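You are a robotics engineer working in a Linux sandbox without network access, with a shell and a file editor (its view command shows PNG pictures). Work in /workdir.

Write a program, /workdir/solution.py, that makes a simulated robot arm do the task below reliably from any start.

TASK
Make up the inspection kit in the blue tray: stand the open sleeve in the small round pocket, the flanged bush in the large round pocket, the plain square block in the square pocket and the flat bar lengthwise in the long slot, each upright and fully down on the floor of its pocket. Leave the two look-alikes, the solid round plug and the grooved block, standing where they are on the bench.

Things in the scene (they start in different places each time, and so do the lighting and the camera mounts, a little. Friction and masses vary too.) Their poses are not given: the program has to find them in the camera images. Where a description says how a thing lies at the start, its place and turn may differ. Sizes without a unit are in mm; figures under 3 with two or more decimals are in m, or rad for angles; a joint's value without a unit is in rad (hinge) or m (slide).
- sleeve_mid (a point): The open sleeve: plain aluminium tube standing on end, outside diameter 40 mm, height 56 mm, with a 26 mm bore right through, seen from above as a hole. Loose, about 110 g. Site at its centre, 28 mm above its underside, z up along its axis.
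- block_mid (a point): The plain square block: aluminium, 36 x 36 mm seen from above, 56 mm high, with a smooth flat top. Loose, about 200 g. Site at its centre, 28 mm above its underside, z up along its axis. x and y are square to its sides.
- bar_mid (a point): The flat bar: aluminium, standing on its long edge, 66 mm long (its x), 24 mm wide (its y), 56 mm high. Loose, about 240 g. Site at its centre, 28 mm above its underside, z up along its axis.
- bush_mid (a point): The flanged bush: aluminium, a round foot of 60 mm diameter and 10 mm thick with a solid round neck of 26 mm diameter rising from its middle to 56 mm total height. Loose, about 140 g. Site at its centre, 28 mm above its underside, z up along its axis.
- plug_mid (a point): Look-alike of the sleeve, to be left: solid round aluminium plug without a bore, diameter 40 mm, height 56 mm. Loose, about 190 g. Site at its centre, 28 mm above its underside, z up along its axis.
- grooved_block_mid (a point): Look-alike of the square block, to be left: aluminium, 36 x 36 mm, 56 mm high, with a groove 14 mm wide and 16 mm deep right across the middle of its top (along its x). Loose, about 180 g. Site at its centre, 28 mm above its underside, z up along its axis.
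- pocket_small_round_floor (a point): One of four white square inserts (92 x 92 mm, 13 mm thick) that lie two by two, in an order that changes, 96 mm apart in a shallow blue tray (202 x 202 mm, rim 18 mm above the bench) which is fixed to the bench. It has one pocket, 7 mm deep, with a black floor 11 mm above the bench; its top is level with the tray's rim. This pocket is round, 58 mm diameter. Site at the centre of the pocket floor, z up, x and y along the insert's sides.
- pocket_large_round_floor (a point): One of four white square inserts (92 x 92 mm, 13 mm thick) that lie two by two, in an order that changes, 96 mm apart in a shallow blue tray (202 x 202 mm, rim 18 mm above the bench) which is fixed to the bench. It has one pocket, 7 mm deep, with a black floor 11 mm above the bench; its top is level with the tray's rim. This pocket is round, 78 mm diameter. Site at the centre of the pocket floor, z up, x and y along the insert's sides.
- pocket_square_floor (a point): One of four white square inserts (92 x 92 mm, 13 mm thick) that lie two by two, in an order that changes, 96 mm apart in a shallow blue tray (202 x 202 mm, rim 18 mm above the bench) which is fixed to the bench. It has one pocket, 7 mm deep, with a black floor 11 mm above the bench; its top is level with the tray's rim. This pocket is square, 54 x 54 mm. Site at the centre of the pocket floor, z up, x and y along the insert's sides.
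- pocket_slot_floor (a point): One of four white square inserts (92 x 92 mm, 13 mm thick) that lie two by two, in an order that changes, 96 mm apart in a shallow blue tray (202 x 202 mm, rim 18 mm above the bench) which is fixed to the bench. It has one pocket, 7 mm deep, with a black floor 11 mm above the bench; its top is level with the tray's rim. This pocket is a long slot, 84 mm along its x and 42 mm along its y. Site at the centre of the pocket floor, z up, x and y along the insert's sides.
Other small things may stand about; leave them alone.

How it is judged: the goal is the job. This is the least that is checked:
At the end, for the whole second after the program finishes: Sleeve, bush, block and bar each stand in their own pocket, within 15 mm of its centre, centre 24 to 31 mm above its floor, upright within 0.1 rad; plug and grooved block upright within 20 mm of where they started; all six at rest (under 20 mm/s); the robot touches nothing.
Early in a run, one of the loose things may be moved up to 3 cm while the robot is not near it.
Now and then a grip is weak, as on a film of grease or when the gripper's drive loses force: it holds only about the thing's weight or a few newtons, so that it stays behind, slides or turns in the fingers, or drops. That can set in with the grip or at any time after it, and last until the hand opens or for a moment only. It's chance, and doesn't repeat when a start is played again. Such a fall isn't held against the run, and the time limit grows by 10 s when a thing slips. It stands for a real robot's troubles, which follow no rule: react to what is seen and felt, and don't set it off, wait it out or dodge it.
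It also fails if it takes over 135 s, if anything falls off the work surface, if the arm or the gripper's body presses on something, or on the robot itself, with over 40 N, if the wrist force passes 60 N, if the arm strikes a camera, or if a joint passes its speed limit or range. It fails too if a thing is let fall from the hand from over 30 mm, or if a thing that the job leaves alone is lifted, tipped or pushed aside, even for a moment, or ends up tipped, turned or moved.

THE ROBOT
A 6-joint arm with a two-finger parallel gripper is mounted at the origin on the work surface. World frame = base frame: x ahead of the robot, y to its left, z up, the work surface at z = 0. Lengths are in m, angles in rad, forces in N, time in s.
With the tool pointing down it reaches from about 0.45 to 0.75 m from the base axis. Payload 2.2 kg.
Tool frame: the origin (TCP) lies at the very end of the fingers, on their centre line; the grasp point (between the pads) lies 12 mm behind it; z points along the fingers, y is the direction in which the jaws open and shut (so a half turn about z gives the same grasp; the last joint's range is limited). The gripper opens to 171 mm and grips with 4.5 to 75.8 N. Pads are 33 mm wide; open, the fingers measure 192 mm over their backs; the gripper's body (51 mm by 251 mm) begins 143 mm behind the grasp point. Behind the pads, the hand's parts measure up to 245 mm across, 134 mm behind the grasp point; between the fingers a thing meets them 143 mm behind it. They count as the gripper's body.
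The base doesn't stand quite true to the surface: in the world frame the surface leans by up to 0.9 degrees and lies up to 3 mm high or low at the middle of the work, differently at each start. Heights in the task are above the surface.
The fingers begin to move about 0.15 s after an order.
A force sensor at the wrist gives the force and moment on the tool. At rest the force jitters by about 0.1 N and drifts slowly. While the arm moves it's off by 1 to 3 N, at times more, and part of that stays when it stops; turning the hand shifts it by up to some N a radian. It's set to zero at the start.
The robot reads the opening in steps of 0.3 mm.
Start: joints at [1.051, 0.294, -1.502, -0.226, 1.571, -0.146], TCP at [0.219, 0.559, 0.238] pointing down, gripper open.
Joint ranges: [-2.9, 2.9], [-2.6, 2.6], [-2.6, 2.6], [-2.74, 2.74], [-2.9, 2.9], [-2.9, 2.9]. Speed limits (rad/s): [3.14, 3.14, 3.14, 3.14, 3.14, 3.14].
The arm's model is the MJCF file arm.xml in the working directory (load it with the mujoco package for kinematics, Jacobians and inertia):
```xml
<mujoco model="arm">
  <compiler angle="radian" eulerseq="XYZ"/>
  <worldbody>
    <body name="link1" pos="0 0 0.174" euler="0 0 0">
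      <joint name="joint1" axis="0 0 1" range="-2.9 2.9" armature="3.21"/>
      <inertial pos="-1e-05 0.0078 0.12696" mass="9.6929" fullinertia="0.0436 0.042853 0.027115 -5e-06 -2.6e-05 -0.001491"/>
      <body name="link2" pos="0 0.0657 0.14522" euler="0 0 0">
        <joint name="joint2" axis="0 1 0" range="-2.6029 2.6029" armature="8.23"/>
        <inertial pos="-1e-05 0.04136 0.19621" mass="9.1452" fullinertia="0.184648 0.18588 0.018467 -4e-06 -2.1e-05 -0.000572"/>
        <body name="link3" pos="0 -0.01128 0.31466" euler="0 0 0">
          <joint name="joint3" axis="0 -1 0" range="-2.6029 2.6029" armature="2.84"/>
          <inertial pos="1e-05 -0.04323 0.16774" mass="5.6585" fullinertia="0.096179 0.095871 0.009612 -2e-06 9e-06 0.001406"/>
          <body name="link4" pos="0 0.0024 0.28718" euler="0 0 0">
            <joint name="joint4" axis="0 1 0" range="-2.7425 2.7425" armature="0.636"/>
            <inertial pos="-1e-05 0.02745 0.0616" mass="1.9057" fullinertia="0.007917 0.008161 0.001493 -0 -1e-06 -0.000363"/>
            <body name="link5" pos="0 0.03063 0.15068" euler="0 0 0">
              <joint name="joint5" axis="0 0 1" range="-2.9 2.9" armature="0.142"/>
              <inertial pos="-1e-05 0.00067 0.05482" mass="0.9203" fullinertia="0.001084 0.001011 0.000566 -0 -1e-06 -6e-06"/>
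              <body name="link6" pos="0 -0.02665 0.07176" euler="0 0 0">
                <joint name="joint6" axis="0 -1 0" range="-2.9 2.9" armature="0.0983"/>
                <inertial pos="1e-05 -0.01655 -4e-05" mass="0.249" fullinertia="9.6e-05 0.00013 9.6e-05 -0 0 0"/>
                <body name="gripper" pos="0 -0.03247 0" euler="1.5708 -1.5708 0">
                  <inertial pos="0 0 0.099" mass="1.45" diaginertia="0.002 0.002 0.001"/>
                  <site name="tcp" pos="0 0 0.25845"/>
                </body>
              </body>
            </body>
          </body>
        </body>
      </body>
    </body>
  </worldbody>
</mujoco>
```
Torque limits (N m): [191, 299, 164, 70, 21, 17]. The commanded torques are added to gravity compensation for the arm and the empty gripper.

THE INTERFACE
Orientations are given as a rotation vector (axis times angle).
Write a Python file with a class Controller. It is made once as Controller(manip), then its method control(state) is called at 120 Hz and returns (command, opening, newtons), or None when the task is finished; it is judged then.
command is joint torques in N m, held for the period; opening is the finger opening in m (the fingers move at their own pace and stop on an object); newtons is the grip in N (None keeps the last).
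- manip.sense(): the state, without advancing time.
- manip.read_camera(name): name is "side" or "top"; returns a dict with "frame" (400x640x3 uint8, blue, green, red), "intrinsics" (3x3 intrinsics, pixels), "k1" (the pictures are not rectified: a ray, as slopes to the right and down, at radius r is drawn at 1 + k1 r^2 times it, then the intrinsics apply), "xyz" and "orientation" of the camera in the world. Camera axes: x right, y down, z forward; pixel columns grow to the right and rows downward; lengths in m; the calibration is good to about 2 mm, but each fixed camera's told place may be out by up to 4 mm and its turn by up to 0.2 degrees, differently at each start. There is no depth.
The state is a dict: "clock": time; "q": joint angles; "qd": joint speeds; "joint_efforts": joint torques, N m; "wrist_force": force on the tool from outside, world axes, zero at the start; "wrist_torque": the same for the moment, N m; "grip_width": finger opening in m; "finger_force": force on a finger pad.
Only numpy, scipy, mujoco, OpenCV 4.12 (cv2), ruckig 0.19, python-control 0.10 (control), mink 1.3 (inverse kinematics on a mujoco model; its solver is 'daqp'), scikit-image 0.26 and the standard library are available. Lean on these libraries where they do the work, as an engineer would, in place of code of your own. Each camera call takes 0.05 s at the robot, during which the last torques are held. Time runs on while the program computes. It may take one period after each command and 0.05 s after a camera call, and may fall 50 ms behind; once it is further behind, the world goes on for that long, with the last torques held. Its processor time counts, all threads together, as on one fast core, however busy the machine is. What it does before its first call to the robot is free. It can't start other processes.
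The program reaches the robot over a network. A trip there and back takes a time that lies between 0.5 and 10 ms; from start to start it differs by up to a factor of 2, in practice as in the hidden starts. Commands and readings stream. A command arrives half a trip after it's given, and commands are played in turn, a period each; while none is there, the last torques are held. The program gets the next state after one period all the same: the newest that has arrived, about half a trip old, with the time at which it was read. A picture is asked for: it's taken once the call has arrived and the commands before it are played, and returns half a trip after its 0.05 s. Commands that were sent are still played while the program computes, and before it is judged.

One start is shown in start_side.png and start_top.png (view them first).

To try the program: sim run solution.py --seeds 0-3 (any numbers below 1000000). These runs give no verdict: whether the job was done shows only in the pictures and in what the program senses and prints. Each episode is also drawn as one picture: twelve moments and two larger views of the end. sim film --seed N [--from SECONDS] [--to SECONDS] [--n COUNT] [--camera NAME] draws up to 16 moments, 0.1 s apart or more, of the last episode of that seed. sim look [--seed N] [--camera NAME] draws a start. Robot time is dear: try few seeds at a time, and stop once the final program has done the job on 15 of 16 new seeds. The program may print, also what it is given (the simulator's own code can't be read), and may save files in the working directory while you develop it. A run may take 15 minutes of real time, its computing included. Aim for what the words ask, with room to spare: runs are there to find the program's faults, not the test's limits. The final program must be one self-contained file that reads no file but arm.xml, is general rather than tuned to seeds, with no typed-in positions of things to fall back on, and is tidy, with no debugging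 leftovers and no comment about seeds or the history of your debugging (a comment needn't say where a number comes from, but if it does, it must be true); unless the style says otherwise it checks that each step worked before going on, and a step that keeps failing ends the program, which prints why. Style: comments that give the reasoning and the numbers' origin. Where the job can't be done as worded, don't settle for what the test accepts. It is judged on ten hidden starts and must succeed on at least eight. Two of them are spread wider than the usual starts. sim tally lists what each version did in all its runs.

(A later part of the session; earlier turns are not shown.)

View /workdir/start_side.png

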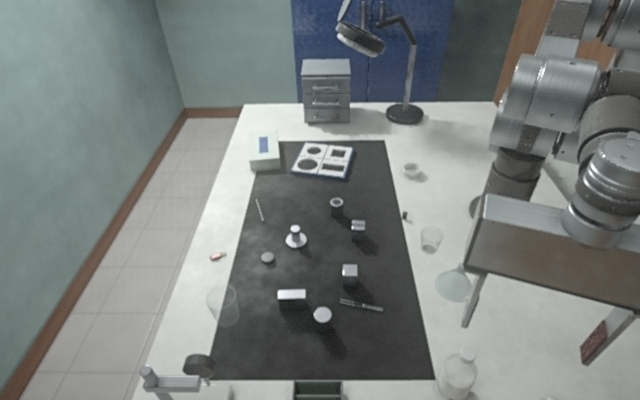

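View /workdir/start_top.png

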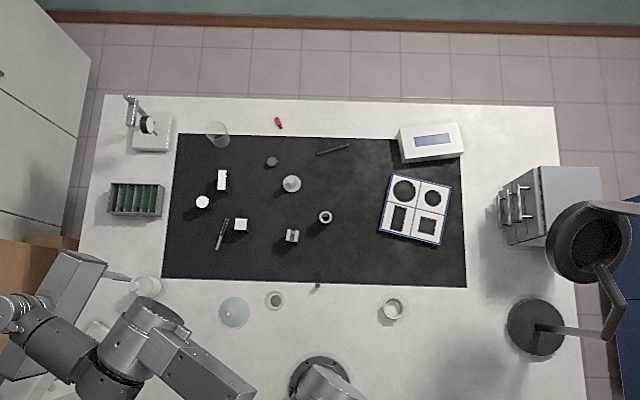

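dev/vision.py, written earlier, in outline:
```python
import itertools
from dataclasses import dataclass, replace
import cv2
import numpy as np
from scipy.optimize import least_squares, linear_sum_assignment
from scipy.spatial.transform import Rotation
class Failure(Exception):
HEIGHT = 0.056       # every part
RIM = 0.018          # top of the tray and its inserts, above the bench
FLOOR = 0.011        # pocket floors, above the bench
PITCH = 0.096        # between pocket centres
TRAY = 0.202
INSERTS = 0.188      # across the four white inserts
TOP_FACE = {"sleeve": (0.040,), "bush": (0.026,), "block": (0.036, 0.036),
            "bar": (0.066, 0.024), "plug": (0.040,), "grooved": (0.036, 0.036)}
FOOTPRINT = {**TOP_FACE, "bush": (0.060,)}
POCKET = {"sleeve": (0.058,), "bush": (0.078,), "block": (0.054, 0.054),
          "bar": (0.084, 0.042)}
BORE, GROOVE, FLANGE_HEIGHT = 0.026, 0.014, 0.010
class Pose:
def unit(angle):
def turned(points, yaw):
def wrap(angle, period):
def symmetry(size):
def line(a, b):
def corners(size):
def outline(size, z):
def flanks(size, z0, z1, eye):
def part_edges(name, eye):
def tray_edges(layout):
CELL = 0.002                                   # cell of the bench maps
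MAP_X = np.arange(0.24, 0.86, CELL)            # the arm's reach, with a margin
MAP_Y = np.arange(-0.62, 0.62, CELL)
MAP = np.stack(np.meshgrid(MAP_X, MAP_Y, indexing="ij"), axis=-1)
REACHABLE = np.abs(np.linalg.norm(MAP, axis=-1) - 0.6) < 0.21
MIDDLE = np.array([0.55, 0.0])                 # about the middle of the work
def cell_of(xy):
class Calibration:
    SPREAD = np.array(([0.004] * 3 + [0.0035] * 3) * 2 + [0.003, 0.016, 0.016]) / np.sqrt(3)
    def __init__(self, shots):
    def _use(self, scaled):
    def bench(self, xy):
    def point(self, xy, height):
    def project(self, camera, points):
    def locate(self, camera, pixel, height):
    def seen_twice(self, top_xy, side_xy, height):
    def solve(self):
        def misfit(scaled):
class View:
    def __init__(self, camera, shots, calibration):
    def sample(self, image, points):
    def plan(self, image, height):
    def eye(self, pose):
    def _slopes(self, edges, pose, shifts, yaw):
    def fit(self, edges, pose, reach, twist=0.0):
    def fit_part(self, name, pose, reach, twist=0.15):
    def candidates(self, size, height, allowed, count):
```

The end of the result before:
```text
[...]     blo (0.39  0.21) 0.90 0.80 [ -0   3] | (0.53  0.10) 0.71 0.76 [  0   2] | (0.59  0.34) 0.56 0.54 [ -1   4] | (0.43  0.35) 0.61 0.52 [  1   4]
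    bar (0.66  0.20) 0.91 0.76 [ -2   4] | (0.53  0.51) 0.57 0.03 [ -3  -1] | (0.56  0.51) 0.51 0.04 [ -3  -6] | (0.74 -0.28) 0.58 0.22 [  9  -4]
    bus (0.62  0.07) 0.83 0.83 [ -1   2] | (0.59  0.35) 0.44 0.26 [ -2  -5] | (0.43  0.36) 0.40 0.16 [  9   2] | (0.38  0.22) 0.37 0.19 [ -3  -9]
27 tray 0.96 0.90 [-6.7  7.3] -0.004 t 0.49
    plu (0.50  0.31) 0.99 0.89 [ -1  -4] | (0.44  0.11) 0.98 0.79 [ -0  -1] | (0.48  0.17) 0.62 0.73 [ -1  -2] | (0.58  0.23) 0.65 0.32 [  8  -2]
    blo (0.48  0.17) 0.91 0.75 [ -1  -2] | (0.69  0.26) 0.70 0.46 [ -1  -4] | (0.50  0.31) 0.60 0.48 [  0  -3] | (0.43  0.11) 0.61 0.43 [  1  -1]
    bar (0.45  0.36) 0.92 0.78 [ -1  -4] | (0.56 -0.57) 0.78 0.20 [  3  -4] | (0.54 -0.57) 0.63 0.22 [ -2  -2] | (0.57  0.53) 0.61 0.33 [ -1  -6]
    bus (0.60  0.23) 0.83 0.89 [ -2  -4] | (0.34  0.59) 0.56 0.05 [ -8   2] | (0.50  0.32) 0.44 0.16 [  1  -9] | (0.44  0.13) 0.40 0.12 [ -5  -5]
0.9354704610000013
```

```bash
cd /workdir; cat > dev/t2.py <<'E'
import sys,pickle,time; sys.path.insert(0,'dev')
from vision import *
import mujoco
np.set_printoptions(precision=3,suppress=True,linewidth=170)
m=mujoco.MjModel.from_xml_path('arm.xml');D=mujoco.MjData(m);D.qpos[:]=[1.051,.294,-1.502,-.226,1.571,-.146];mujoco.mj_forward(m,D)
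print(D.site_xpos,D.site_xmat.reshape(3,3),D.xpos)
ims=[]
for s in range(28):
    d=pickle.load(open(f'data/s{s}.pkl','rb'))
    cal=Calibration({c:d[c][0] for c in('top','side')})
    top,side=[View(c,d[c][:3],cal) for c in('top','side')]
    if s==1: cv2.imwrite('pics/a.png',cv2.resize(np.vstack([top.colour,side.colour*1.4]),None,fx=2,fy=2,interpolation=cv2.INTER_CUBIC).clip(0,255).astype('u1'))
    tray,lay=find_tray(top)
    st=side.fit(tray_edges(lay),tray,.02,0); cal.seen_twice(tray.xy,st.xy,RIM); cal.solve()
    al=(np.abs(turned(MAP-tray.xy,-tray.yaw)).max(-1)>.11)&(np.abs(np.linalg.norm(MAP,axis=-1)-.6)<.17)
    o=[]
    for p in top.candidates((.04,),HEIGHT,al,2):
        a=top.fit_part('plug',p,.004); b=side.fit_part('plug',a,.008,0); r=[]
        for v,q in((top,a),(side,b)):
            f=lambda D:np.median(v.sample(v.grey,(outline((D,),HEIGHT)[:,0]+cal.point(q.xy,0))[None]))
            r.append(f(.012)/f(.033))
        o.append(r)
    o=sorted(o); o2=[]
    c=[top.fit_part('block',p,.004) for p in top.candidates((.036,.036),HEIGHT,al,5)]
    for a in sorted(c,key=lambda a:-a.score-side.fit_part('block',a,.008,0).score)[:2]:
        b=side.fit_part('block',a,.008,0); r=[]
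        for v,q in((top,a),(side,b)):
            g=np.linspace(-.011,.011,9); G=np.stack(np.meshgrid(g,g),-1)
            I=v.sample(v.grey,cal.point(q.xy+turned(G,q.yaw),HEIGHT))
            r.append(max(np.abs(np.diff(I.mean(k),2)).mean() for k in(0,1))/I.mean())
        o2.append(r)
    print(s,np.ravel(o),np.ravel(sorted(o2)))
    g=top.plan(top.grey,.01); u=(g*200).clip(0,255).astype('u1'); bg=cv2.medianBlur(u,31).astype('f4')/200
    ims.append(np.dstack([u,u,np.where((g>1.25*bg+.03),255,u)])[::-1,::-1][:,40:450])
cv2.imwrite('pics/b.png',np.vstack([np.hstack(ims[i:i+4]) for i in range(8,28,4)]))
E
python dev/t2.py
```

View /workdir/pics/a.png

View /workdir/pics/b.png

```text
[[0.219 0.559 0.239]] [[ 0.365  0.931  0.   ]
 [ 0.931 -0.365  0.001]
 [ 0.001 -0.    -1.   ]] [[ 0.     0.     0.   ]
 [ 0.     0.     0.174]
 [-0.057  0.033  0.319]
 [-0.002  0.106  0.62 ]
 [ 0.135  0.35   0.556]
 [ 0.183  0.496  0.556]
 [ 0.219  0.559  0.53 ]
 [ 0.219  0.559  0.497]]
0 [0.162 0.443 0.847 0.989] [0.009 0.005 0.437 0.092]
1 [0.127 0.301 0.85  0.986] [0.012 0.008 0.131 0.069]
2 [0.055 0.353 0.865 0.995] [0.014 0.006 0.481 0.107]
3 [0.058 0.38  0.876 1.014] [0.004 0.006 0.151 0.063]
4 [0.094 0.506 0.896 0.992] [0.014 0.004 0.157 0.029]
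5 [0.145 0.489 0.85  0.986] [0.009 0.004 0.27  0.068]
6 [0.133 0.467 0.863 0.968] [0.012 0.005 0.256 0.082]
7 [0.16  0.451 0.867 0.978] [0.008 0.01  0.098 0.071]
8 [0.161 0.371 0.877 1.01 ] [0.012 0.005 0.016 0.01 ]
9 [0.052 0.444 0.863 0.99 ] [0.01  0.005 0.271 0.08 ]
10 [0.099 0.603 0.872 1.021] [0.009 0.006 0.114 0.052]
11 [0.146 0.466 0.848 0.999] [0.02  0.006 0.183 0.026]
12 [0.189 1.003 0.84  1.001] [0.013 0.    0.327 0.109]
13 [0.105 0.403 0.878 1.003] [0.    0.011 0.302 0.08 ]
14 [0.076 0.324 0.874 1.027] [0.012 0.008 0.243 0.126]
15 [0.062 0.366 0.857 1.003] [0.012 0.01  0.197 0.076]
16 [0.169 0.207 0.869 0.991] [0.015 0.    0.243 0.113]
17 [0.162 0.389 0.88  0.965] [0.011 0.006 0.238 0.057]
18 [0.047 0.561 0.851 1.002] [0.012 0.007 0.123 0.031]
19 [0.222 0.301 0.873 0.99 ] [0.007 0.    0.155 0.21 ]
20 [0.075 0.332 0.864 1.011] [0.009 0.003 0.153 0.16 ]
21 [0.212 0.274 0.991 1.001] [0.008 0.011 0.246 0.085]
22 [0.137 0.386 0.986 1.008] [0.024 0.004 0.368 0.1  ]
23 [0.178 0.322 0.867 0.992] [0.008 0.005 0.268 0.11 ]
24 [0.117 0.55  0.902 0.995] [0.014 0.005 0.394 0.069]
25 [0.099 0.439 0.871 1.023] [0.01  0.006 0.316 0.149]
26 [0.117 0.438 0.844 0.939] [0.01  0.005 0.232 0.04 ]
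27 [0.113 0.36  0.862 0.996] [0.009 0.005 0.445 0.083]
```

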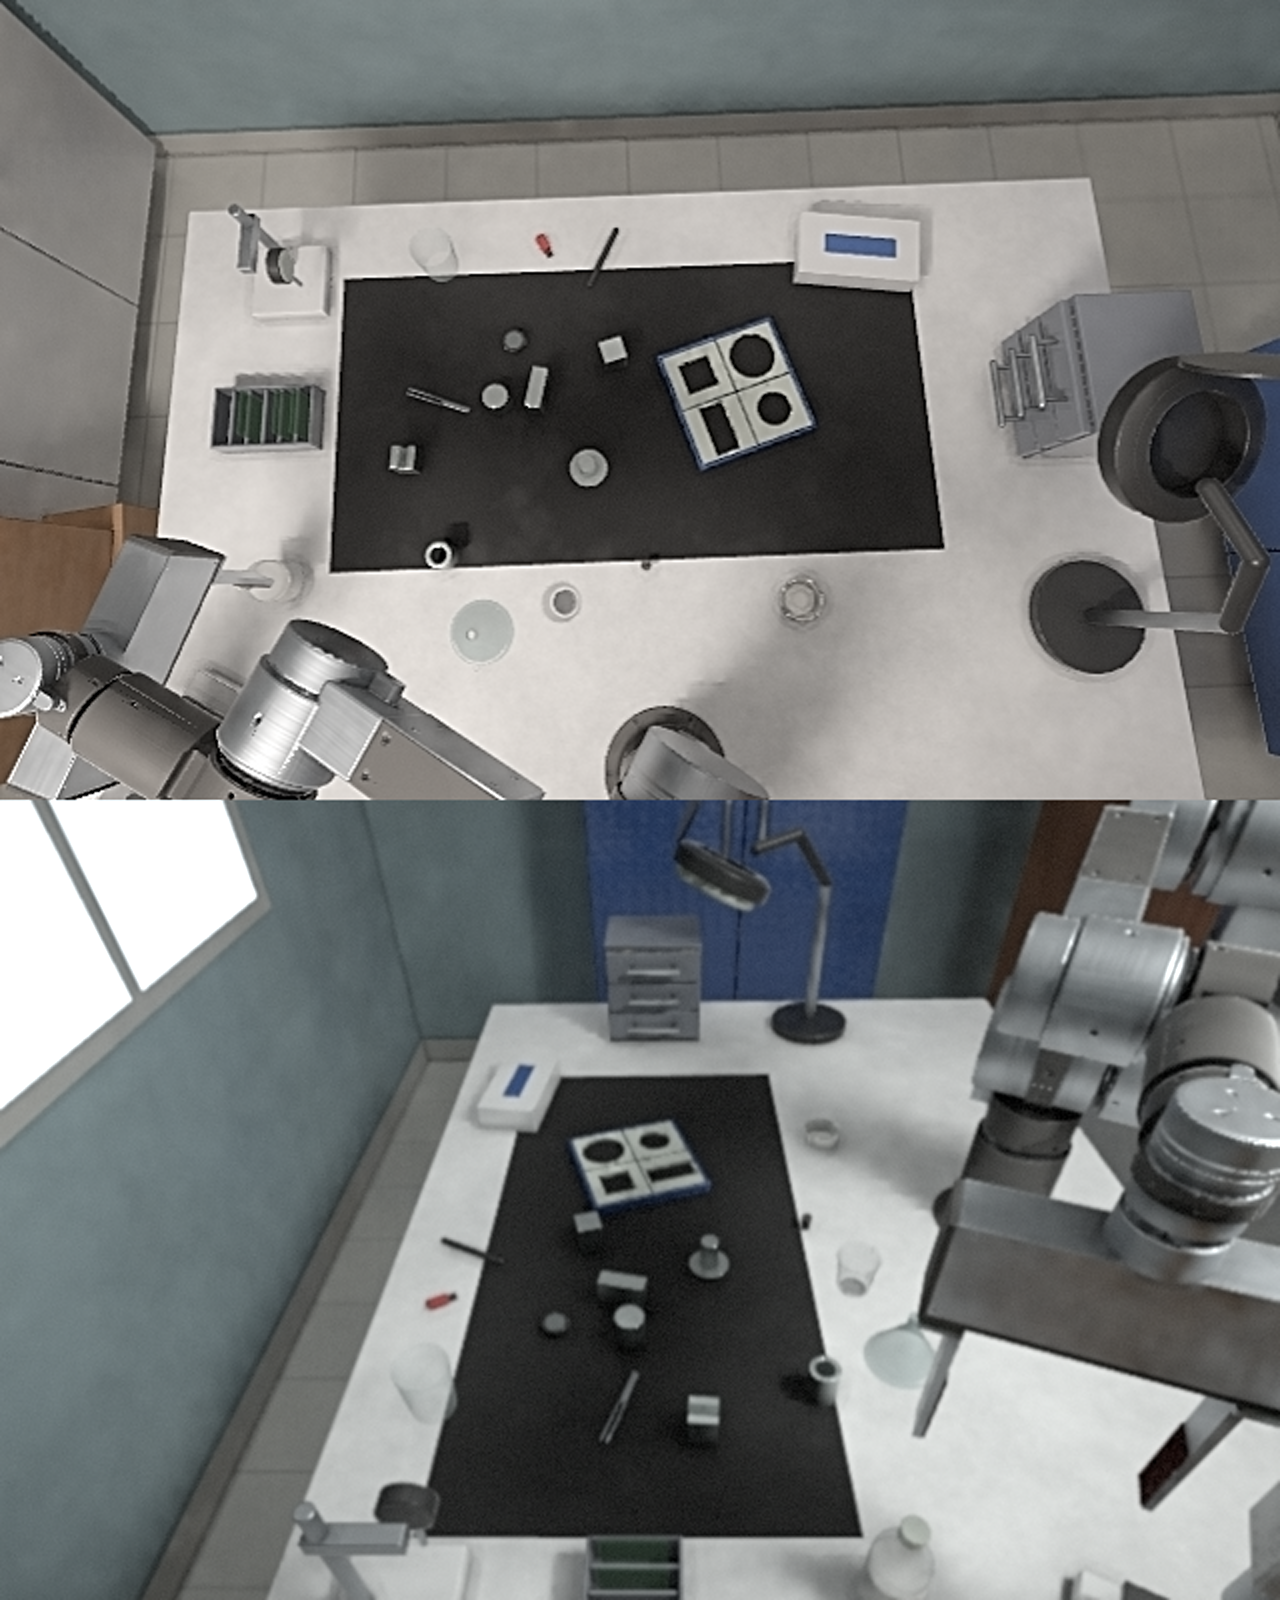

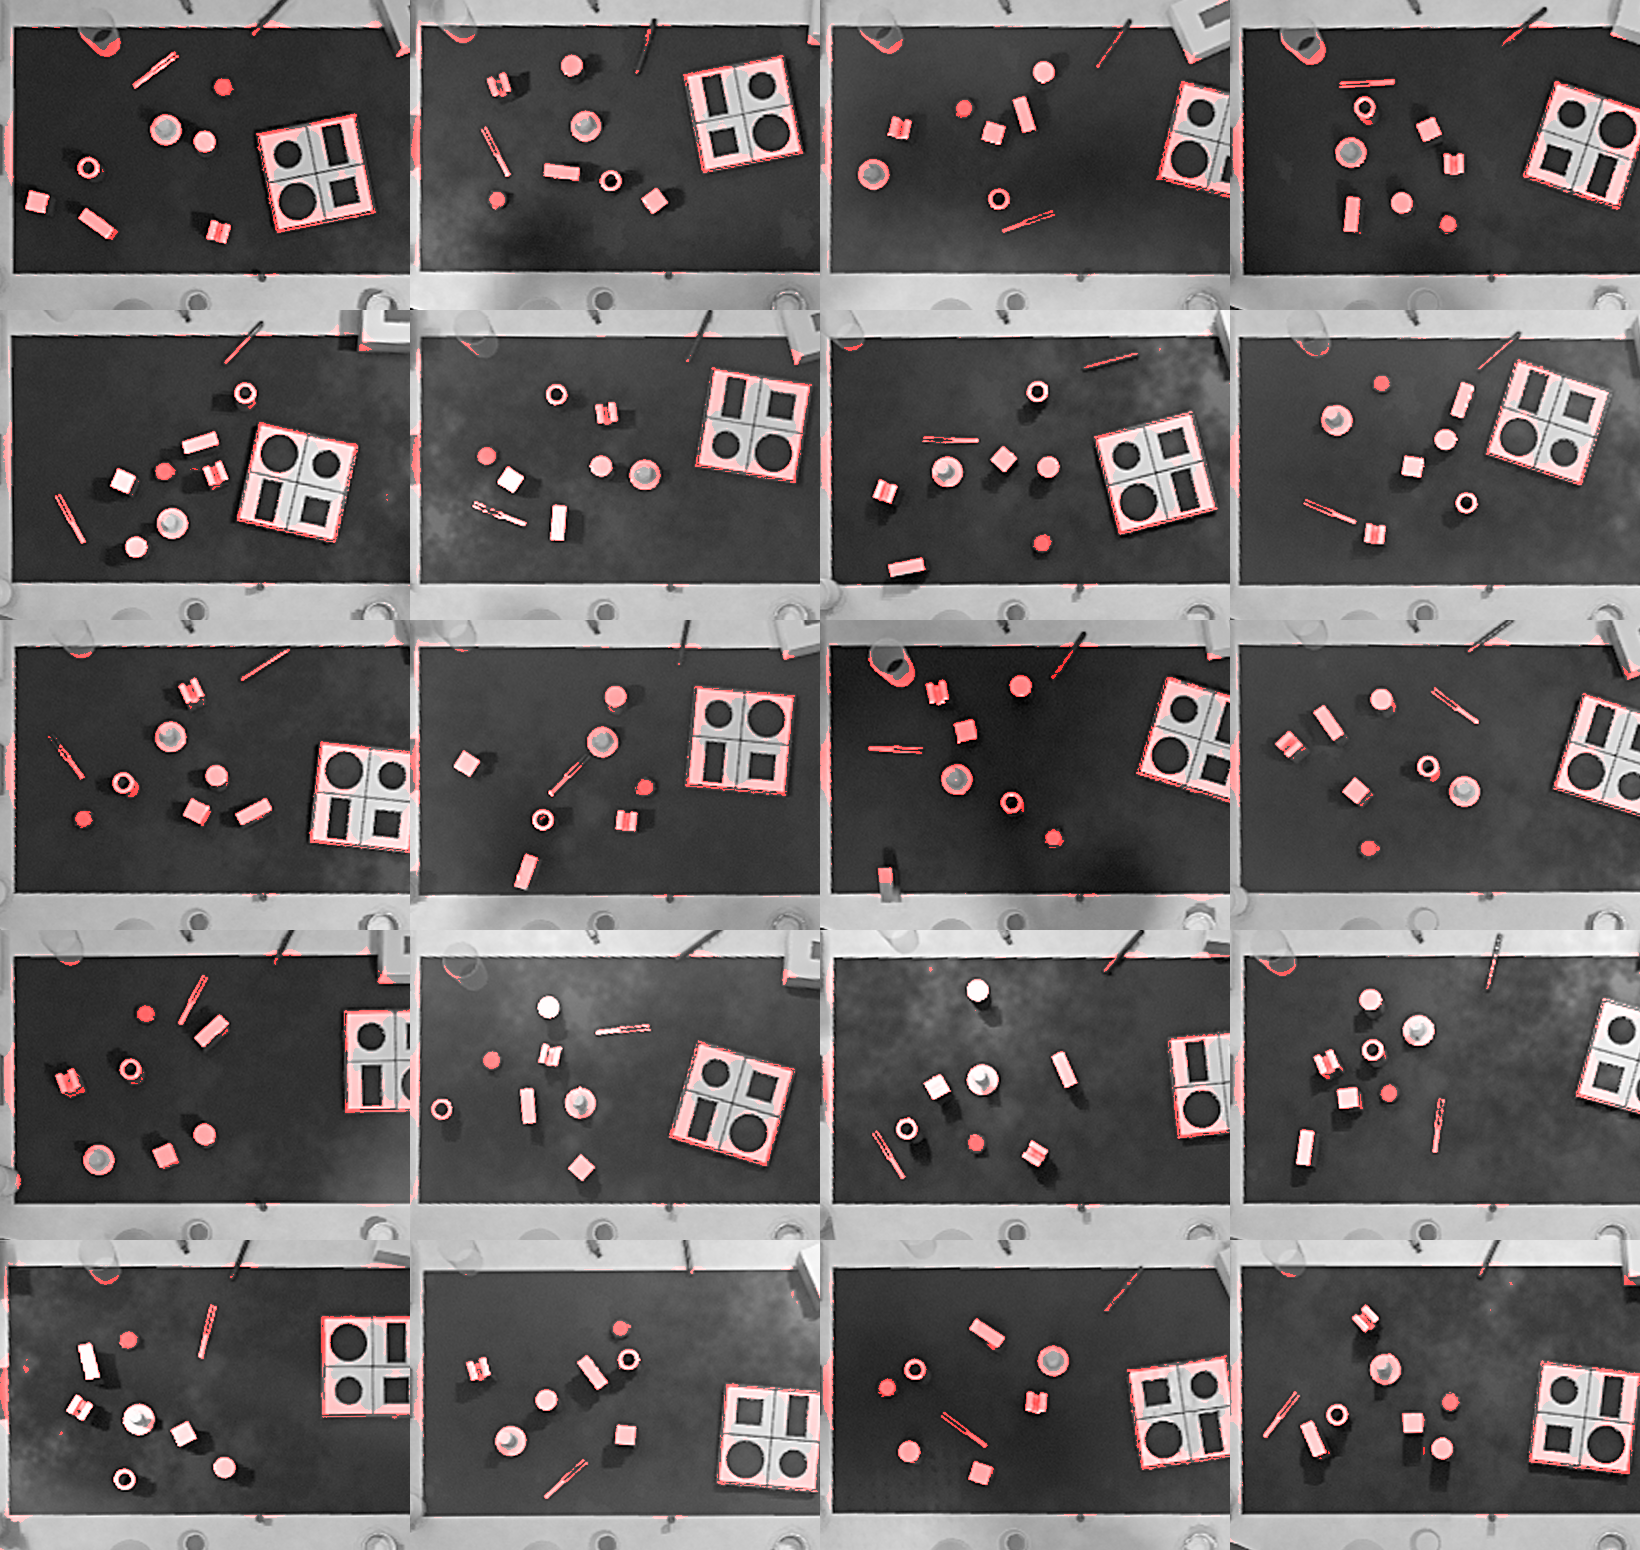

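```bash
cd /workdir; cat > dev/t3.py <<'E'
import sys,pickle,time; sys.path.insert(0,'dev')
from vision import *
d=pickle.load(open(f'data/s1.pkl','rb'))
cal=Calibration({c:d[c][0] for c in('top','side')})
for n,a,b in(('bottle',(258,578),(914,732)),('cap',(514,340),(555,522)),('plug',(495,396),(629,517)),('beaker',(432,247),(420,567)),('funnel',(471,634),(915,522)),('stand',(236,210),(308,712)),('lamp',(1185,440),(722,75)),('box',(860,245),(518,281))):
    hs=np.arange(0,.7,.001);e=[np.linalg.norm(cal.locate('top',np.array(a)/2-.25,h)-cal.locate('side',np.array(b)/2-.25,h)) for h in hs]
    h=hs[np.argmin(e)];print(n,h,min(e),cal.locate('top',np.array(a)/2,h))
E
python dev/t3.py; python -c "
import mink,inspect;print(inspect.signature(mink.solve_ik),inspect.signature(mink.FrameTask.__init__))
import ruckig;print([x for x in dir(ruckig) if x[0]!='_'])"
```

```text
bottle 0.134 0.0013710911852905217 [0.29998817 0.57503931]
cap 0.018000000000000002 0.0034173583160124056 [0.67536075 0.22783251]
plug 0.057 0.0036237066257460665 [0.57121228 0.25229461]
beaker 0.08 0.0032254479260672327 [0.81934772 0.351013  ]
funnel 0.084 0.0025780006166760427 [0.20900592 0.28204092]
stand 0.218 0.0014315668175465895 [0.82661331 0.60145506]
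lamp 0.35000000000000003 0.0010431517976846598 [ 0.414385   -0.62186062]
box 0.047 0.0034959454460169203 [ 0.80849196 -0.35517399]
(configuration: mink.configuration.Configuration, tasks: Sequence[mink.tasks.task.BaseTask], dt: float, solver: str, damping: float = 1e-12, safety_break: bool = False, limits: Optional[Sequence[mink.limits.limit.Limit]] = None, constraints: Optional[Sequence[mink.tasks.task.Task]] = None, **kwargs) -> numpy.ndarray (self, frame_name: 'str | int', frame_type: 'str', position_cost: 'npt.ArrayLike', orientation_cost: 'npt.ArrayLike', gain: 'float' = 1.0, lm_damping: 'float' = 0.0)
['Bound', 'BrakeProfile', 'Continuous', 'ControlInterface', 'Discrete', 'DurationDiscretization', 'Error', 'ErrorExecutionTimeCalculation', 'ErrorInvalidInput', 'ErrorPositionalLimits', 'ErrorSynchronizationCalculation', 'Finished', 'InputParameter', 'No', 'OutputParameter', 'Phase', 'Position', 'Profile', 'Result', 'Ruckig', 'RuckigError', 'Synchronization', 'Time', 'TimeIfNecessary', 'Trajectory', 'Velocity', 'Working']
```

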